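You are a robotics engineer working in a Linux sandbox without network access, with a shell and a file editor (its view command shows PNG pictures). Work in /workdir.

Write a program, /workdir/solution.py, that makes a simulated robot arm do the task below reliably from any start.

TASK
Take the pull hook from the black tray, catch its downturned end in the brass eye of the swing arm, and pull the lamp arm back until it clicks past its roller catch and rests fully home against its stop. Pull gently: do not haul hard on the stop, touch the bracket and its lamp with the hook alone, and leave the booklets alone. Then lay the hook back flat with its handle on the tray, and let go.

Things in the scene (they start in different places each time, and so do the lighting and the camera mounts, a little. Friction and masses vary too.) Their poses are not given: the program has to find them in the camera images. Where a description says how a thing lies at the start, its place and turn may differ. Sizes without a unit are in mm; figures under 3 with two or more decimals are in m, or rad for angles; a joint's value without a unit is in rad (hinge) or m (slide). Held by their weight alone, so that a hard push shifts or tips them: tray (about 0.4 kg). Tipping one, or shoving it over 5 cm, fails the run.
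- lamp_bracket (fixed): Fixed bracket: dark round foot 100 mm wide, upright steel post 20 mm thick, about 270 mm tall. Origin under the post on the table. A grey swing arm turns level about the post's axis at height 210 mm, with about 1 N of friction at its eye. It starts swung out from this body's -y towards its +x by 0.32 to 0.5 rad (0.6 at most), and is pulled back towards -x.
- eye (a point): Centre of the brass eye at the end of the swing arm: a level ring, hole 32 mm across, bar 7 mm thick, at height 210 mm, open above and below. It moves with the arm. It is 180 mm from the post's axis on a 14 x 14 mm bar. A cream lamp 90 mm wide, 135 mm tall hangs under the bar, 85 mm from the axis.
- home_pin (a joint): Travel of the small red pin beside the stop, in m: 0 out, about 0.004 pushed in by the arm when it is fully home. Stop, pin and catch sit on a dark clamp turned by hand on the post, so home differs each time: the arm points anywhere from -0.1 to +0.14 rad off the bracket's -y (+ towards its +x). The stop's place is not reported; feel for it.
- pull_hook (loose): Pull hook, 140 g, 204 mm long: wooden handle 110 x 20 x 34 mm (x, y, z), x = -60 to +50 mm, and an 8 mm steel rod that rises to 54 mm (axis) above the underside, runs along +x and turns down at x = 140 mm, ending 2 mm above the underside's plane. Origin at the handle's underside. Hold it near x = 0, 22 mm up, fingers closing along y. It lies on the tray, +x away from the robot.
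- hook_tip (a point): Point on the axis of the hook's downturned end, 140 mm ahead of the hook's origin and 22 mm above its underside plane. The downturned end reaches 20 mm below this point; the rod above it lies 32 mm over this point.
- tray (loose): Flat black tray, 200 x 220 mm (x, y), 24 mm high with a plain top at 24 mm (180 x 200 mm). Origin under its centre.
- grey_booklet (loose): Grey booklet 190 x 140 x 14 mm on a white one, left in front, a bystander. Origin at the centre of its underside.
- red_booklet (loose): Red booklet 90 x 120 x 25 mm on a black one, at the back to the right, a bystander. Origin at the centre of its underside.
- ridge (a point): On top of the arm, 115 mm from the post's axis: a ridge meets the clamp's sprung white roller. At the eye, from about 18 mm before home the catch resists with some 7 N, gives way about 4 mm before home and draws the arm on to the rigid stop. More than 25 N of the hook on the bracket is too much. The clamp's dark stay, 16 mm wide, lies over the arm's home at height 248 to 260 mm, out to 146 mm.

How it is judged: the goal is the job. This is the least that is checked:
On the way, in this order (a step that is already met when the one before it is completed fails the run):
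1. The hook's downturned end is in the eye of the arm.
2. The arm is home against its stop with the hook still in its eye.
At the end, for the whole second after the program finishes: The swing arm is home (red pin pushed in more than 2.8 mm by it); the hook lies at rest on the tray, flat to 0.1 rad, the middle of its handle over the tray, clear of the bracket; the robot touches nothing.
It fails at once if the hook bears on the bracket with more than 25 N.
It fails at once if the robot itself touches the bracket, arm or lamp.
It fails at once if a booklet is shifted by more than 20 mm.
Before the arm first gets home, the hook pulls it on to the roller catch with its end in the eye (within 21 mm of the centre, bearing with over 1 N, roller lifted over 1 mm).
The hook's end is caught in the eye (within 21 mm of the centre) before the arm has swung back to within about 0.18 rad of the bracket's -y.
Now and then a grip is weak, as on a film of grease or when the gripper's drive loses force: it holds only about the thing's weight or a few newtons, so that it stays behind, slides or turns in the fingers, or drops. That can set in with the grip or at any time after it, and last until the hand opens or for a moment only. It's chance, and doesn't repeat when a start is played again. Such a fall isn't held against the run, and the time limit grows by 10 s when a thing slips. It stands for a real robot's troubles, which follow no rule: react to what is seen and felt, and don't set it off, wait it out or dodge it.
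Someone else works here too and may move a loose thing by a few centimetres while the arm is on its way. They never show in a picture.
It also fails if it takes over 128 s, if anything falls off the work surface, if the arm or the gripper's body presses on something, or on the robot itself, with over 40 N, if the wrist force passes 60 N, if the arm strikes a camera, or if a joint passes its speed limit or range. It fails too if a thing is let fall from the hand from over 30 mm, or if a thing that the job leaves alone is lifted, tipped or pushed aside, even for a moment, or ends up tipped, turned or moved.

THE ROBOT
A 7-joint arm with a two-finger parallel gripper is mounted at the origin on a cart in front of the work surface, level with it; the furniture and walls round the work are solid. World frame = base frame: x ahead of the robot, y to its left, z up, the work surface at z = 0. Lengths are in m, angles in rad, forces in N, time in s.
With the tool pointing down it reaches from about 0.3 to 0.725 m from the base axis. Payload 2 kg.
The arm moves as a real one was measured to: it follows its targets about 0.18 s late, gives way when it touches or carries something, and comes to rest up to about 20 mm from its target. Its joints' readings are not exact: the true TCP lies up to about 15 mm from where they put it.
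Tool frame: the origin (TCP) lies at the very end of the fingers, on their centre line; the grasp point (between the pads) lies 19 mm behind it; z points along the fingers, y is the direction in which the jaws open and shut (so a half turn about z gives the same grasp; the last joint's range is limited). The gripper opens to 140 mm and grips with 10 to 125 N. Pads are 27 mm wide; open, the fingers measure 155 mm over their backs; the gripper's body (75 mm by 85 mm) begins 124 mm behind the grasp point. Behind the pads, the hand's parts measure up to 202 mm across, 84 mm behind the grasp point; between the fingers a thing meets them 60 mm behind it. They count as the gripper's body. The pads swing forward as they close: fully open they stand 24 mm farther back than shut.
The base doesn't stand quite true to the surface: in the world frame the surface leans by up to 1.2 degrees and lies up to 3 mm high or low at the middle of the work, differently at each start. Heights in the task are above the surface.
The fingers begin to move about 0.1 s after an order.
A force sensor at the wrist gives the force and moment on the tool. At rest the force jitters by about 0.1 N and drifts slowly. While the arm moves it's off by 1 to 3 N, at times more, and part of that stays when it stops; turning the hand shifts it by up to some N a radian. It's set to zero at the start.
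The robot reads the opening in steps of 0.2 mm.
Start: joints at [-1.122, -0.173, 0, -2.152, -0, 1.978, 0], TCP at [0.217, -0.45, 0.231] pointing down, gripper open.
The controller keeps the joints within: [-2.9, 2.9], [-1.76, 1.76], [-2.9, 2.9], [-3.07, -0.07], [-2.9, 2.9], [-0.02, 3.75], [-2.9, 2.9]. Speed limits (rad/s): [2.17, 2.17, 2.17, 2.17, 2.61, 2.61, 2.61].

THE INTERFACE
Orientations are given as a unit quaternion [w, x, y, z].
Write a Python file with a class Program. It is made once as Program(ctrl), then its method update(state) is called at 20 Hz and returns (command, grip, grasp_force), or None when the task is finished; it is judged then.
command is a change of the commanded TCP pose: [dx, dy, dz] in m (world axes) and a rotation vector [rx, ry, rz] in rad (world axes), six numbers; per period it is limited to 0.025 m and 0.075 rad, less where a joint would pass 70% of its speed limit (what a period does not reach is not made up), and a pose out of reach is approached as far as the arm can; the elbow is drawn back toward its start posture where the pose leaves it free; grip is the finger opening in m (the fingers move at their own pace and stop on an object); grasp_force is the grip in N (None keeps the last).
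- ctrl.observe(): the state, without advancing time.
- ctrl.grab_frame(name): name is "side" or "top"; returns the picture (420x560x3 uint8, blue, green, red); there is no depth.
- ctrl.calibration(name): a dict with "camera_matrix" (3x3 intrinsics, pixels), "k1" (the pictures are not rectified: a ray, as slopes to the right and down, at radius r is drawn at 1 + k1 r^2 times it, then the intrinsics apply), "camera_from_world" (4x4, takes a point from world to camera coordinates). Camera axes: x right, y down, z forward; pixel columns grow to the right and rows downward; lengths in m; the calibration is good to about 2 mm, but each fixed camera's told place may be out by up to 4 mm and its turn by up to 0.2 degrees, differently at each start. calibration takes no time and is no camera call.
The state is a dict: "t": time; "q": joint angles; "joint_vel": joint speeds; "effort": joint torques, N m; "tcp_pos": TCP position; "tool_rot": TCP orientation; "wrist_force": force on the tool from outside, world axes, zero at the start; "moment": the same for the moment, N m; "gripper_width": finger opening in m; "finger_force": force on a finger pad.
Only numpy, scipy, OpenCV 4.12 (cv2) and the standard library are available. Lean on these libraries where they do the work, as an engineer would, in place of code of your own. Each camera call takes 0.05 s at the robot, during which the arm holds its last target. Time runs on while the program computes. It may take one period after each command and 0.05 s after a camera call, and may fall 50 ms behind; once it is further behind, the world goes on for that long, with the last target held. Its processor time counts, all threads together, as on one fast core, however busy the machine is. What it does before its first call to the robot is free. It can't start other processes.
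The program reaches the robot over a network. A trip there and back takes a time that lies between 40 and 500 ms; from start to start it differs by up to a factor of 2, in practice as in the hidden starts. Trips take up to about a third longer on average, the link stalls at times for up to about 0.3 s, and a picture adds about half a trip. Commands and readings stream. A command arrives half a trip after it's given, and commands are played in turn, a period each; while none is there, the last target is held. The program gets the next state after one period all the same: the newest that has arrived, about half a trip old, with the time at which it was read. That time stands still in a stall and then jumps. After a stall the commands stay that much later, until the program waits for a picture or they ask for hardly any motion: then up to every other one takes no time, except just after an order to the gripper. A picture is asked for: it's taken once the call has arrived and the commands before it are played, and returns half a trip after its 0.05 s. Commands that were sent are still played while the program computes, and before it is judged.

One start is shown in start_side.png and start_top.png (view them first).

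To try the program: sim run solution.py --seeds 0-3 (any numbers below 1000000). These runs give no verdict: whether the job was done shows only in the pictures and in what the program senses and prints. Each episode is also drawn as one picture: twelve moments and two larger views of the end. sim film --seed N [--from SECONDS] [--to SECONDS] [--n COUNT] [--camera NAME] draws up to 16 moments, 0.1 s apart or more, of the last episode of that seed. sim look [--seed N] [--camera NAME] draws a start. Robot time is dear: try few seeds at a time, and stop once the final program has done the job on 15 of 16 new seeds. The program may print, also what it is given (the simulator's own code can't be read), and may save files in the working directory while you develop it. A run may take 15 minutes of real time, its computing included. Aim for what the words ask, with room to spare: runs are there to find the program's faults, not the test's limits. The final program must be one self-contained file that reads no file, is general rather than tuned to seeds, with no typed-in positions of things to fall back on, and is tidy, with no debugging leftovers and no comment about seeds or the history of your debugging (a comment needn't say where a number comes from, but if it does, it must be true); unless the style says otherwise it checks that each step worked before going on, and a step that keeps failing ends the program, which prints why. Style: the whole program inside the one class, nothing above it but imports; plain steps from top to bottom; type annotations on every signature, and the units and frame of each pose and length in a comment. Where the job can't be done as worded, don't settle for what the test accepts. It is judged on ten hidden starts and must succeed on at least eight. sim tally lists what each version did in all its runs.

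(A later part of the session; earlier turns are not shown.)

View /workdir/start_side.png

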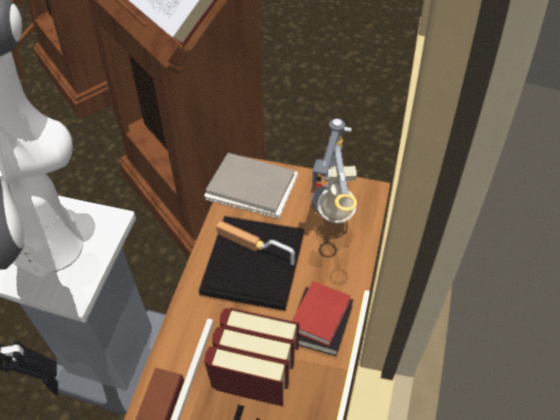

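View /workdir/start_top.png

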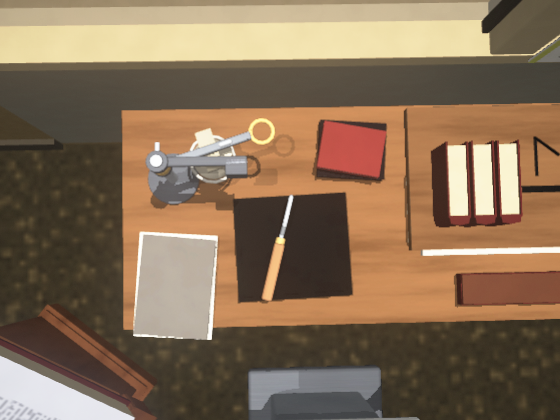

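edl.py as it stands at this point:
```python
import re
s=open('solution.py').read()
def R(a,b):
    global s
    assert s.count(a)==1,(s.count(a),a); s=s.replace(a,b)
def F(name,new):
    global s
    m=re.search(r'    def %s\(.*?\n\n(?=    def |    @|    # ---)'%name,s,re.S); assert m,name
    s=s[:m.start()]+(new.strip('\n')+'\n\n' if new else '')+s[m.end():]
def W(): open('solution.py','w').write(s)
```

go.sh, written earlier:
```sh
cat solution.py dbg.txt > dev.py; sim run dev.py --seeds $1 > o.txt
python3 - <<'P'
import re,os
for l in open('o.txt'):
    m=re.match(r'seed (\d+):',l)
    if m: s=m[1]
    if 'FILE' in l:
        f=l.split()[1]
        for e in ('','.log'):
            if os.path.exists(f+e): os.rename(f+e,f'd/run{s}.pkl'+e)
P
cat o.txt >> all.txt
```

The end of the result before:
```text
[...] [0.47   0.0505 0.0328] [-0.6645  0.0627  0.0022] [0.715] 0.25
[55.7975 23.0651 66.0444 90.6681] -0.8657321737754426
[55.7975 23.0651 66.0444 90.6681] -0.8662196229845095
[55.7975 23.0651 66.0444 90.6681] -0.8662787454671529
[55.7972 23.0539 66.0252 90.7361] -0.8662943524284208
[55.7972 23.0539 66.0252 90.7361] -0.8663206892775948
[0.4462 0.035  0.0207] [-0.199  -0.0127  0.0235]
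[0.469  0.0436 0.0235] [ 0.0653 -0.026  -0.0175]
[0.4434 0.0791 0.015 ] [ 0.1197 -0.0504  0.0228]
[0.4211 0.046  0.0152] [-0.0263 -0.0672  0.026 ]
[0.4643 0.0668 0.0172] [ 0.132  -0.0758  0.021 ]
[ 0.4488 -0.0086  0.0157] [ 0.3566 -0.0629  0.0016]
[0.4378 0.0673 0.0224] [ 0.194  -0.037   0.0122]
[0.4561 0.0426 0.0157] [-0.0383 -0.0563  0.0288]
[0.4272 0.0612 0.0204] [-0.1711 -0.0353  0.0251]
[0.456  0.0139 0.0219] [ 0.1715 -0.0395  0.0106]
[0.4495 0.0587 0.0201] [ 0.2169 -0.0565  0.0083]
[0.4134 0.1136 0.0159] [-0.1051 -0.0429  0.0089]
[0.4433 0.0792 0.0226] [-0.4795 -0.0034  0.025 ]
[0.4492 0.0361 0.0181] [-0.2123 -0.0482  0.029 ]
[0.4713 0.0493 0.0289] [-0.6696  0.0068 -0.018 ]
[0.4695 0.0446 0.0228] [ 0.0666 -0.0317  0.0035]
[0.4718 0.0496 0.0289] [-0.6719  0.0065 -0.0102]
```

```bash
cd /workdir; cat > ed.py <<'E'
from edl import *
R("0.056, 0.0, 0.020","0.056, 0.0, 0.022");R("[0.066, 0, 0.020], [0.086, 0, 0.054]","[0.066, 0, 0.022], [0.089, 0, 0.054]")
F('pull_home','''
    def pull_home(self) -> Steps:
        """Pulls along the eye's arc, slowly over the catch, until the stop is felt and seen."""
        yaw = self.angles(self.tcp() @ self.held)[0]
        for _ in range(2):
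            for _ in range(round(20 / self.PERIOD)):
                swing = self.swing_of(self.tip())
                line = self.tool_for(self.arc(swing), yaw)
                outward = np.array([np.cos(swing), np.sin(swing), 0])
                to_go = (swing - self.home) * self.ARM_LENGTH + self.PLAY  # m of the eye's travel
                at_stop = to_go < 0.004 and self.load() @ outward > 3
                if at_stop or to_go < -0.005 or np.linalg.norm(self.load()) > self.MOST_PULL or not self.feels_handle():
                    break
                yield self.advance(line, -outward, 0.025 if to_go > 0.028 else 0.010)
            for _ in range(round(1.5 / self.PERIOD)):
                if self.load() @ outward < 2.5:
                    break
                yield self.advance(line, outward, 0.04)
            yield from self.rest()
            self.check_grip(0.010)
            if self.is_home:
                return
        raise self.Setback("the arm stops short of home")
''')
R('''        self.unloaded = self.force()
        self.is_at_eye = True
        yield from self.creep(self.tool_for(self.eye + [0, 0, -0.002], yaw), self.DOWN, 0.025,
                              lambda: (self.force() - self.unloaded)[2] > 2.5)
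        self.check_grip()
''','''        self.unloaded = self.force()
        self.is_at_eye = True
        yield from self.creep(self.tool_for(self.eye, yaw), self.DOWN, 0.025, lambda: self.load()[2] > 2.5)
        self.check_grip(0.010)
''')
R("            self.check_grip()\n","            self.check_grip(0.018)\n")
R("        self.check_grip()\n","        self.check_grip(0.010)\n")
R('''-self.DOWN, 0.04,
                              lambda: np.linalg.norm(self.force() - self.unloaded) > 6)''','''-self.DOWN, 0.04, lambda: np.linalg.norm(self.load()) > 6)''')
R("yield from self.settle(goal, 0.005)","yield from self.settle(goal, 0.008)")
R('''    def check_grip(self) -> None:
        """Looks whether the hook still sits in the fingers as it did."""''','''    def check_grip(self, tolerance: float) -> None:
        """Looks whether the hook still sits in the fingers as it did, to a tolerance (m)."""''')
R("self.shift(before, self.held) > 0.010","self.shift(before, self.held) > tolerance")
R("seen)[1]) < 0.1:","seen)[1]) < 0.13:")
R("self.pose([0, 0, 0], -0.55) @ self.pose([-0.03, 0, 0])","self.pose([0, 0, 0], -0.4) @ self.pose([-0.032, 0, 0])")
R('''        self.locate_held()
        yield from self.touch_down(''','''        self.locate_held()
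        yield from self.settle(self.tool_for(tip + [0, 0, 0.02], yaw), 0.01)
        yield from self.touch_down(''')
R("    GRIP_FORCE =","    MOST_PULL = 17.0  # N\n    GRIP_FORCE =")
R("        self.grip = self.OPENING  # m\n","        self.unloaded = np.zeros(3)  # N, world axes: the reading with the hook free over the eye\n        self.grip = self.OPENING  # m\n")
R('''        return np.mean(self.forces, axis=0)
''','''        return np.mean(self.forces, axis=0)

    def load(self) -> np.ndarray:
        """Force of the bracket on the hook (N, world axes)."""
        return self.force() - self.unloaded
''')
W()
E
python3 ed.py; sh go.sh 2-7; cat o.txt
```

```text
seed 2: ran (60.22 s, 2.31 s of it while the program computed)
  peaks (forces smoothed over 0.04 s; joint_speed as a share of its limit): {'wrist_N': 17.79, 'joint_speed': 0.31}
  printed:
    FILE /workdir/d/r1394.pkl
      1.0 sc 0.91 [443.  79.  16.] [ 0.12 -0.04  0.03] tcp [ 217. -450.  228.] F [0.1 0.1 0. ] w 140.1 ff 0 togo 64.1 
    == 0.0 pick_up
      7.3 sc 0.82 [443.  80.  18.] [ 0.1  -0.03  0.02] tcp [437.  78.  81.] F [-0.1  0.9  0.1] w 70.0 ff 0 togo 64.1 
      13.4 sc 0.77 [444.  84.  15.] [ 0.08 -0.05  0.03] tcp [446.  80.  23.] F [-4.1 -0.2  9.8] w 70.0 ff 5 togo 64.1 
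      19.0 sc 0.82 [442.  88.  18.] [ 0.07 -0.02  0.03] tcp [444.  79.  32.] F [ 0.1  1.  -0.3] w 17.7 ff 60 togo 64.1 
      21.7 sc 0.82 [438.  86.  46.] [ 0.08 -0.03  0.02] tcp [439.  77.  60.] F [ 0.1  0.9 -1.6] w 17.7 ff 60 togo 64.1 dtip [-0.3 -0.4  4.3] dpitch -0.030 tip-eye [-122.7  -69.4 -138.2]
    == 20.6 catch_eye
      26.6 sc 0.44 [566. 140. 228.] [ 0.21 -0.03  0.01] tcp [565. 127. 241.] F [ 0.1  0.8 -1.2] w 17.7 ff 60 togo 64.4 dtip [4.2 5.  0.8] dpitch -0.022 tip-eye [ 2.5  3.8 43.9]
      30.7 sc 0.44 [559. 127. 185.] [0.3  0.02 0.02] tcp [561. 124. 193.] F [-0.3  0.9 -1. ] w 17.7 ff 60 togo 64.4 dtip [-3.6  1.8  0.5] dpitch 0.008 tip-eye [-5.7  1.9 -5.2]
    == 29.6 pull_home
      41.2 sc 0.55 [506. 112. 186.] [ 0.26  0.11 -0.02] tcp [506. 108. 189.] F [-0.4  0.8 -1.4] w 17.7 ff 60 togo 0.4 dtip [ 1.9 -1.2 -4.7] dpitch 0.072 tip-eye [  4.8  -2.1 -17.4]
      41.2 sc 0.55 [506. 118. 176.] [0.22 0.01 0.  ] tcp [506. 108. 189.] F [-0.4  0.8 -1.4] w 17.7 ff 60 togo 0.4 dtip [-1.3 -2.1  4.1] dpitch -0.025 tip-eye [  5.6  -2.8 -13.5]
    == 40.0 leave_eye
      45.0 sc 0.54 [503. 116. 255.] [0.26 0.09 0.02] tcp [504. 109. 259.] F [-0.4  0.9 -1.4] w 17.7 ff 60 togo 0.7 dtip [-0.2  2.4 -1.6] dpitch 0.052 tip-eye [ 1.7  0.3 54.4]
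      45.0 sc 0.54 [503. 118. 253.] [0.25 0.08 0.03] tcp [504. 109. 259.] F [-0.4  0.9 -1.4] w 17.7 ff 60 togo 0.7 dtip [-1.6  0.5  0.3] dpitch 0.040 tip-eye [ 2.   0.6 54.6]
    == 43.9 lay_down
      49.6 sc 0.75 [424. 102.  51.] [-0.32 -0.    0.02] tcp [424.  94.  65.] F [ 0.3  0.5 -0.9] w 17.7 ff 60 togo 0.4 dtip [-6.3 -2.9  0.8] dpitch -0.025 tip-eye [ -80.4  -94.9 -136.2]
      58.4 sc 0.74 [446. 105.  23.] [-0.34  0.03  0.02] tcp [456.  99. 100.] F [-0.1  0.4 -0.1] w 70.0 ff 0 togo 0.4 
    Done: the arm is home and the hook lies on the tray.
    == 57.2 
seed 3: ran (82.41 s, 3.13 s of it while the program computed)
  peaks (forces smoothed over 0.04 s; joint_speed as a share of its limit): {'wrist_N': 12.18, 'joint_speed': 0.32}
  printed:
    FILE /workdir/d/r1398.pkl
      0.9 sc 0.91 [420.  46.  17.] [-0.02 -0.05  0.02] tcp [ 217. -450.  228.] F [-0.1 -0.  -0.1] w 140.1 ff 0 togo 59.8 
    == 0.0 pick_up
      6.9 sc 0.73 [421.  45.  14.] [-0.01 -0.07  0.02] tcp [415.  45.  82.] F [-0.4 -0.  -0.1] w 70.0 ff 0 togo 59.8 
      13.1 sc 0.72 [424.  46.  12.] [-0.03 -0.08  0.03] tcp [424.  46.  19.] F [-2.5 -0.2  5.1] w 70.0 ff 3 togo 59.8 
      18.4 sc 0.74 [424.  46.  11.] [-0.05 -0.09  0.03] tcp [419.  45.  28.] F [-0.9  0.4 -0.9] w 19.6 ff 9 togo 59.8 
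    Setback at 21.2 s: the hook is gone from the fingers.
    == 20.1 rest
      22.8 sc 0.73 [425.  47.  14.] [-0.1  -0.08  0.02] tcp [424.  46.  64.] F [-0.7  0.1  0.1] w 0.0 ff 0 togo 60.5 
    == 21.7 pick_up
      25.1 sc 0.72 [424.  42.  14.] [-0.05 -0.07  0.03] tcp [423.  46.  74.] F [-0.5  0.2 -0.2] w 70.0 ff 0 togo 60.5 
      30.2 sc 0.71 [426.  46.  15.] [-0.09 -0.07  0.03] tcp [428.  48.  19.] F [-2.9  0.   7.4] w 70.0 ff 4 togo 60.5 
      35.6 sc 0.73 [427.  47.  12.] [-0.13 -0.1   0.03] tcp [424.  46.  28.] F [-0.5  0.2 -1.4] w 17.7 ff 59 togo 60.5 
      38.0 sc 0.73 [430.  47.  41.] [-0.13 -0.1   0.03] tcp [426.  47.  58.] F [-0.3  0.1 -1.4] w 17.7 ff 59 togo 60.5 dtip [-2.4  0.4 13.6] dpitch -0.102 tip-eye [ -76.   -92.1 -133.1]
    Setback at 38.0 s: the hook slipped in the fingers.
    == 37.0 rest
      39.7 sc 0.73 [428.  47.  43.] [-0.12 -0.08  0.02] tcp [426.  47.  58.] F [-0.5  0.3 -1.3] w 17.7 ff 59 togo 60.5 dtip [ 3.2  0.5 -1.2] dpitch -0.075 tip-eye [ -76.1  -92.  -134.4]
    == 38.6 lay_down
      43.4 sc 0.66 [425.  41.  49.] [-0.48 -0.02 -0.01] tcp [423.  44.  56.] F [-0.5  0.2 -1.9] w 17.7 ff 60 togo 60.5 dtip [ 3.2 -4.9  2.4] dpitch -0.038 tip-eye [ -92.2 -144.5 -136.4]
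      51.7 sc 0.70 [434.  46.  19.] [-0.48 -0.02  0.02] tcp [439.  50.  95.] F [-0.3  0.  -0.3] w 70.0 ff 0 togo 60.5 
    == 50.6 pick_up
      54.0 sc 0.71 [438.  50.  21.] [-0.53 -0.02  0.01] tcp [433.  47.  88.] F [-0.3  0.4  0.1] w 70.0 ff 0 togo 60.5 
      59.5 sc 0.71 [438.  48.  20.] [-0.5  -0.03  0.02] tcp [438.  47.  20.] F [-2.8 -0.1  7.8] w 70.0 ff 4 togo 60.5 
      64.9 sc 0.69 [437.  44.  19.] [-0.53 -0.04  0.01] tcp [434.  46.  29.] F [-0.4  0.  -1.2] w 17.7 ff 59 togo 60.5 
      67.4 sc 0.69 [439.  44.  50.] [-0.53 -0.03  0.02] tcp [435.  46.  58.] F [-0.4  0.4 -1.3] w 17.7 ff 59 togo 60.5 dtip [-0.5  0.3  5.6] dpitch -0.032 tip-eye [ -82.4 -147.  -133.7]
    == 66.3 catch_eye
      72.9 sc 0.50 [501. 105. 205.] [ 0.14 -0.19  0.02] tcp [492.  90. 236.] F [-0.8  0.2 -1.4] w 17.7 ff 59 togo 60.5 dtip [0.5 7.6 3. ] dpitch -0.212 tip-eye [-8.5  1.7 43.3]
    Setback at 72.9 s: the hook slipped in the fingers.
    == 71.8 rest
      74.5 sc 0.50 [501. 106. 204.] [ 0.14 -0.2   0.05] tcp [492.  90. 236.] F [-0.9  0.2 -1.5] w 17.7 ff 59 togo 60.5 dtip [-0.3  0.8 -0.2] dpitch -0.008 tip-eye [-8.9  2.7 43. ]
    == 73.4 lay_down
    Setback at 79.3 s: the hook is not to be seen.
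    == 78.2 rest
    Giving up after 4 attempts: the hook is not to be seen.
    == 79.8 
seed 4: ran (55.37 s, 2.25 s of it while the program computed)
  peaks (forces smoothed over 0.04 s; joint_speed as a share of its limit): {'wrist_N': 11.1, 'joint_speed': 0.3}
  printed:
    FILE /workdir/d/r1399.pkl
      0.6 sc 0.85 [464.  67.  17.] [ 0.13 -0.07  0.02] tcp [ 217. -450.  228.] F [-0.3  0.2 -0.1] w 140.1 ff 0 togo 78.5 
    == 0.0 pick_up
      8.3 sc 0.80 [465.  64.  19.] [ 0.16 -0.07  0.03] tcp [464.  67.  82.] F [ 1.7 -0.4 -0.1] w 70.0 ff 0 togo 78.5 
      12.4 sc 0.79 [465.  64.  17.] [ 0.15 -0.08  0.01] tcp [466.  67.  30.] F [-0.3 -0.4  4.9] w 70.0 ff 2 togo 78.5 
      17.2 sc 0.81 [463.  75.  22.] [ 0.08 -0.03  0.01] tcp [463.  66.  39.] F [ 1.7 -0.6 -0. ] w 17.7 ff 60 togo 78.5 
      19.3 sc 0.81 [460.  74.  50.] [ 0.08 -0.03  0.02] tcp [460.  65.  67.] F [ 1.7 -0.6 -1.6] w 17.7 ff 59 togo 78.5 dtip [-0.7  0.6  3.4] dpitch -0.028 tip-eye [ -95.2  -83.5 -134.1]
    == 18.6 catch_eye
      23.9 sc 0.52 [560. 153. 224.] [ 0.17 -0.08  0.04] tcp [556. 138. 244.] F [ 1.9 -0.6 -1.7] w 17.7 ff 59 togo 78.8 dtip [4.9 4.4 4.1] dpitch -0.081 tip-eye [ 1.3  7.3 46.8]
      25.6 sc 0.47 [556. 148. 224.] [ 0.17  0.02 -0.02] tcp [555. 138. 238.] F [ 1.7 -0.6 -1.2] w 17.7 ff 59 togo 78.8 dtip [ 1.1  0.4 -5.4] dpitch 0.011 tip-eye [-0.1  3.  33.4]
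      28.5 sc 0.53 [553. 142. 189.] [ 0.2  0.  -0. ] tcp [553. 135. 203.] F [ 1.9 -0.5 -1.5] w 17.7 ff 59 togo 78.8 dtip [-2.9  0.4  1.8] dpitch -0.008 tip-eye [-4.6  1.3  0.5]
    == 27.8 pull_home
      38.5 sc 0.65 [474. 129. 184.] [0.15 0.06 0.01] tcp [474. 118. 195.] F [ 1.7 -0.6 -1.5] w 17.7 ff 59 togo -1.1 dtip [ 2.5 -1.5 -2.1] dpitch 0.034 tip-eye [ -2.5  -5.8 -11.9]
      38.5 sc 0.65 [474. 129. 185.] [0.16 0.06 0.02] tcp [474. 118. 195.] F [ 1.7 -0.6 -1.5] w 17.7 ff 59 togo -1.1 dtip [-1.2  0.3  0.1] dpitch 0.035 tip-eye [ -2.6  -5.6 -11.8]
    == 37.8 leave_eye
      41.6 sc 0.61 [482. 137. 238.] [ 0.14 -0.02  0.02] tcp [478. 123. 256.] F [ 1.8 -0.3 -1.6] w 17.7 ff 60 togo -0.7 dtip [1.  0.7 3.8] dpitch -0.046 tip-eye [ 3.2 -0.2 53. ]
      41.6 sc 0.61 [481. 137. 239.] [ 0.13 -0.01 -0.01] tcp [478. 123. 256.] F [ 1.8 -0.3 -1.6] w 17.7 ff 60 togo -0.7 dtip [ 1.5 -0.3 -0.1] dpitch -0.040 tip-eye [ 3.3 -1.4 52.9]
    == 40.9 lay_down
      45.8 sc 0.78 [431.  60.  53.] [-0.35  0.02  0.02] tcp [432.  57.  66.] F [ 0.9 -0.7 -1.4] w 17.7 ff 59 togo -1.1 dtip [-7.2 -2.7 -2.4] dpitch 0.003 tip-eye [ -53.3 -144.8 -138.3]
      53.6 sc 0.79 [457.  61.  28.] [-0.37  0.02  0.01] tcp [465.  60. 108.] F [ 1.1 -0.5  0. ] w 70.0 ff 0 togo -1.1 
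    Done: the arm is home and the hook lies on the tray.
    == 53.0 
seed 5: ran (30.37 s, 1.45 s of it while the program computed)
  peaks (forces smoothed over 0.04 s; joint_speed as a share of its limit): {'wrist_N': 9.99, 'joint_speed': 0.25}
  printed:
    FILE /workdir/d/r1400.pkl
      0.6 sc 0.91 [449.  -9.  15.] [ 0.36 -0.06  0.02] tcp [ 217. -450.  228.] F [-0.1  0.1 -0. ] w 140.1 ff 0 togo 62.3 
    == 0.0 pick_up
      6.7 sc 0.71 [449.  -7.  14.] [ 0.35 -0.07  0.01] tcp [444.  -8.  80.] F [-0.6 -1.7  0. ] w 70.0 ff 0 togo 62.3 
      11.7 sc 0.69 [451.  -8.  12.] [ 0.36 -0.09  0.01] tcp [450.  -9.  22.] F [-2.4 -1.7  5.6] w 70.0 ff 3 togo 62.3 
      15.8 sc 0.70 [448.   0.  14.] [ 0.31 -0.07  0.02] tcp [453.  -9.  31.] F [-0.8 -1.6 -1.2] w 19.0 ff 27 togo 62.3 
      17.9 sc 0.70 [439.  -1.  41.] [ 0.3   0.   -0.02] tcp [446.  -9.  59.] F [-0.8 -1.5 -1.9] w 17.5 ff 65 togo 61.9 dtip [-1.5 -2.2  1.1] dpitch -0.015 tip-eye [-135.8  -16.3 -146.8]
    == 17.2 catch_eye
      22.2 sc 0.41 [565.  36. 236.] [0.2  0.06 0.03] tcp [574.  30. 246.] F [-0.6 -1.3 -1.6] w 17.5 ff 65 togo 61.9 dtip [-3.   4.9 -3. ] dpitch 0.061 tip-eye [-5.   5.9 39.6]
    Setback at 23.8 s: the hook is not to be seen.
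    == 23.1 rest
    Setback at 25.1 s: the hook is not to be seen.
    Setback at 26.4 s: the hook is not to be seen.
    Setback at 27.7 s: the hook is not to be seen.
    Giving up after 4 attempts: the hook is not to be seen.
    == 28.2 
seed 6: ran (63.39 s, 2.21 s of it while the program computed)
  peaks (forces smoothed over 0.04 s; joint_speed as a share of its limit): {'wrist_N': 14.87, 'joint_speed': 0.32}
  printed:
    FILE /workdir/d/r1443.pkl
      1.1 sc 0.90 [437.  67.  23.] [ 0.2  -0.03  0.01] tcp [ 217. -450.  228.] F [ 0.2 -0.   0.1] w 140.1 ff 0 togo 80.3 
    == 0.0 pick_up
      7.4 sc 0.81 [438.  67.  20.] [ 0.19 -0.06  0.02] tcp [432.  66.  89.] F [-2.1 -0.5  0.1] w 70.0 ff 0 togo 80.3 
      13.8 sc 0.79 [441.  68.  20.] [ 0.17 -0.07 -0.02] tcp [440.  67.  29.] F [-4.4 -0.9  9.3] w 70.0 ff 4 togo 80.3 
      19.7 sc 0.80 [440.  72.  21.] [ 0.15 -0.05  0.02] tcp [436.  66.  39.] F [-2.2 -0.4 -0.9] w 17.7 ff 59 togo 80.3 
      22.5 sc 0.82 [440.  72.  51.] [ 0.15 -0.03  0.02] tcp [436.  66.  66.] F [-2.1 -0.4 -1.5] w 17.7 ff 59 togo 80.6 dtip [-0.9  0.2  6.1] dpitch -0.026 tip-eye [-137.    31.7 -133.7]
    == 21.2 catch_eye
      27.8 sc 0.64 [583.  25. 225.] [ 0.3  -0.04 -0.  ] tcp [576.  14. 242.] F [-2.2 -0.8 -1.6] w 17.7 ff 59 togo 80.6 dtip [ 4.   6.4 -0.4] dpitch -0.036 tip-eye [ 1.4  5.3 42.4]
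      31.8 sc 0.65 [578.  26. 174.] [ 0.26 -0.07  0.03] tcp [572.  14. 196.] F [-2.4 -0.6 -1.5] w 17.7 ff 59 togo 80.6 dtip [-0.5  0.5  2. ] dpitch -0.084 tip-eye [-2.8  0.6 -3.5]
    == 30.6 pull_home
      43.1 sc 0.74 [507.   5. 167.] [ 0.25 -0.06  0.01] tcp [500.  -6. 190.] F [-2.3 -0.8 -1.2] w 17.7 ff 59 togo -0.4 dtip [ 3.  -0.4  0. ] dpitch -0.098 tip-eye [  3.6  -0.6 -12.9]
      43.1 sc 0.74 [507.   5. 167.] [ 0.26 -0.06  0.02] tcp [500.  -6. 190.] F [-2.3 -0.8 -1.2] w 17.7 ff 59 togo -0.4 dtip [3.  1.3 0.3] dpitch -0.097 tip-eye [  3.7  -0.2 -12.7]
    == 41.8 leave_eye
      47.3 sc 0.68 [507.   6. 250.] [0.27 0.   0.03] tcp [501.  -5. 266.] F [-2.2 -0.6 -1.4] w 17.7 ff 59 togo 0.0 dtip [ 3.6  2.8 -1.1] dpitch -0.035 tip-eye [ 5.2  2.5 61.8]
      47.3 sc 0.68 [508.   6. 248.] [ 0.28 -0.02  0.03] tcp [501.  -5. 266.] F [-2.2 -0.6 -1.4] w 17.7 ff 59 togo 0.0 dtip [0.7 1.5 1.2] dpitch -0.059 tip-eye [ 5.   2.9 62.9]
    == 46.1 lay_down
      52.1 sc 0.77 [432.  28.  57.] [-0.45  0.06  0.01] tcp [429.  28.  64.] F [-1.1  0.2 -1.6] w 17.7 ff 59 togo -0.4 dtip [-5.1 -3.7 -1.9] dpitch 0.036 tip-eye [ -77.7  -73.  -139.5]
      61.6 sc 0.78 [452.  35.  32.] [-0.44  0.04  0.02] tcp [459.  37. 105.] F [-1.3  0.2 -0.1] w 70.0 ff 0 togo -0.4 
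    Done: the arm is home and the hook lies on the tray.
    == 60.3 
seed 7: ran (56.11 s, 2.14 s of it while the program computed)
  peaks (forces smoothed over 0.04 s; joint_speed as a share of its limit): {'wrist_N': 12.35, 'joint_speed': 0.3}
  printed:
    FILE /workdir/d/r1451.pkl
      0.8 sc 0.92 [456.  43.  17.] [-0.05 -0.04  0.01] tcp [ 217. -450.  228.] F [-0.1 -0.1  0. ] w 140.1 ff 0 togo 51.1 
    == 0.0 pick_up
      6.7 sc 0.76 [456.  43.  18.] [-0.04 -0.03  0.03] tcp [450.  43.  82.] F [-0.9  1.   0.1] w 70.0 ff 0 togo 51.1 
      12.8 sc 0.73 [456.  41.  20.] [-0.03 -0.02  0.02] tcp [459.  44.  24.] F [-3.4  0.2  6.7] w 70.0 ff 3 togo 51.1 
      17.3 sc 0.75 [458.  49.  17.] [-0.09 -0.05  0.03] tcp [460.  42.  34.] F [-1.2  0.5 -0.1] w 17.7 ff 60 togo 51.1 
      19.7 sc 0.74 [449.  48.  46.] [-0.09 -0.02  0.01] tcp [452.  42.  61.] F [-1.1  0.4 -1.5] w 17.7 ff 59 togo 51.5 dtip [-0.9  0.   5.8] dpitch -0.035 tip-eye [-109.1  -21.5 -138.9]
    == 18.7 catch_eye
      24.1 sc 0.53 [562.  30. 226.] [ 0.21 -0.02 -0.  ] tcp [562.  19. 241.] F [-1.4  0.7 -1.4] w 17.7 ff 60 togo 51.5 dtip [ 5.6  5.7 -0.1] dpitch -0.028 tip-eye [ 1.5  2.2 41.6]
      27.7 sc 0.57 [561.  30. 178.] [ 0.2  -0.08  0.02] tcp [560.  18. 197.] F [-1.2  0.6 -1.4] w 17.7 ff 59 togo 51.5 dtip [-0.6  0.7  3.1] dpitch -0.084 tip-eye [-1.4 -0.1  0.3]
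    == 26.8 pull_home
      37.0 sc 0.65 [514.  18. 168.] [ 0.21 -0.04  0.03] tcp [515.   9. 188.] F [-1.2  0.6 -1.5] w 17.7 ff 59 togo 3.2 dtip [ 2.1  0.3 -2.7] dpitch -0.073 tip-eye [ -0.1   0.4 -14.5]
      37.0 sc 0.65 [514.  18. 168.] [ 0.22 -0.04  0.03] tcp [515.   9. 188.] F [-1.2  0.6 -1.5] w 17.7 ff 59 togo 3.2 dtip [2.1 1.4 0.2] dpitch -0.070 tip-eye [ -0.2   0.6 -14.4]
    == 36.0 leave_eye
      40.5 sc 0.65 [518.  17. 244.] [0.25 0.02 0.04] tcp [519.   9. 258.] F [-1.3  0.8 -1.5] w 17.7 ff 59 togo 3.6 dtip [ 1.5  3.3 -1.2] dpitch -0.015 tip-eye [ 3.2  3.4 53.8]
      40.5 sc 0.65 [518.  16. 244.] [0.25 0.02 0.04] tcp [519.   9. 258.] F [-1.3  0.8 -1.5] w 17.7 ff 59 togo 3.6 dtip [ 0.3  1.1 -0.2] dpitch -0.014 tip-eye [ 3.2  3.6 53.6]
    == 39.6 lay_down
      45.1 sc 0.70 [443.  54.  45.] [-0.34 -0.07  0.03] tcp [444.  50.  67.] F [-0.8  0.4 -1.5] w 17.7 ff 59 togo 3.6 dtip [-6.4 -2.4  2.5] dpitch -0.094 tip-eye [ -78.4  -40.1 -132.7]
      54.3 sc 0.70 [471.  58.  20.] [-0.38 -0.02  0.03] tcp [480.  53. 103.] F [-0.8  0.5 -0.1] w 70.0 ff 0 togo 3.6 
    Done: the arm is home and the hook lies on the tray.
    == 53.3 
seed 2 drawn, picture: /workdir/pics/film_21_2.png
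seed 3 drawn, picture: /workdir/pics/film_21_3.png
seed 4 drawn, picture: /workdir/pics/film_21_4.png
seed 5 drawn, picture: /workdir/pics/film_21_5.png
seed 6 drawn, picture: /workdir/pics/film_21_6.png
seed 7 drawn, picture: /workdir/pics/film_21_7.png
6 run
```

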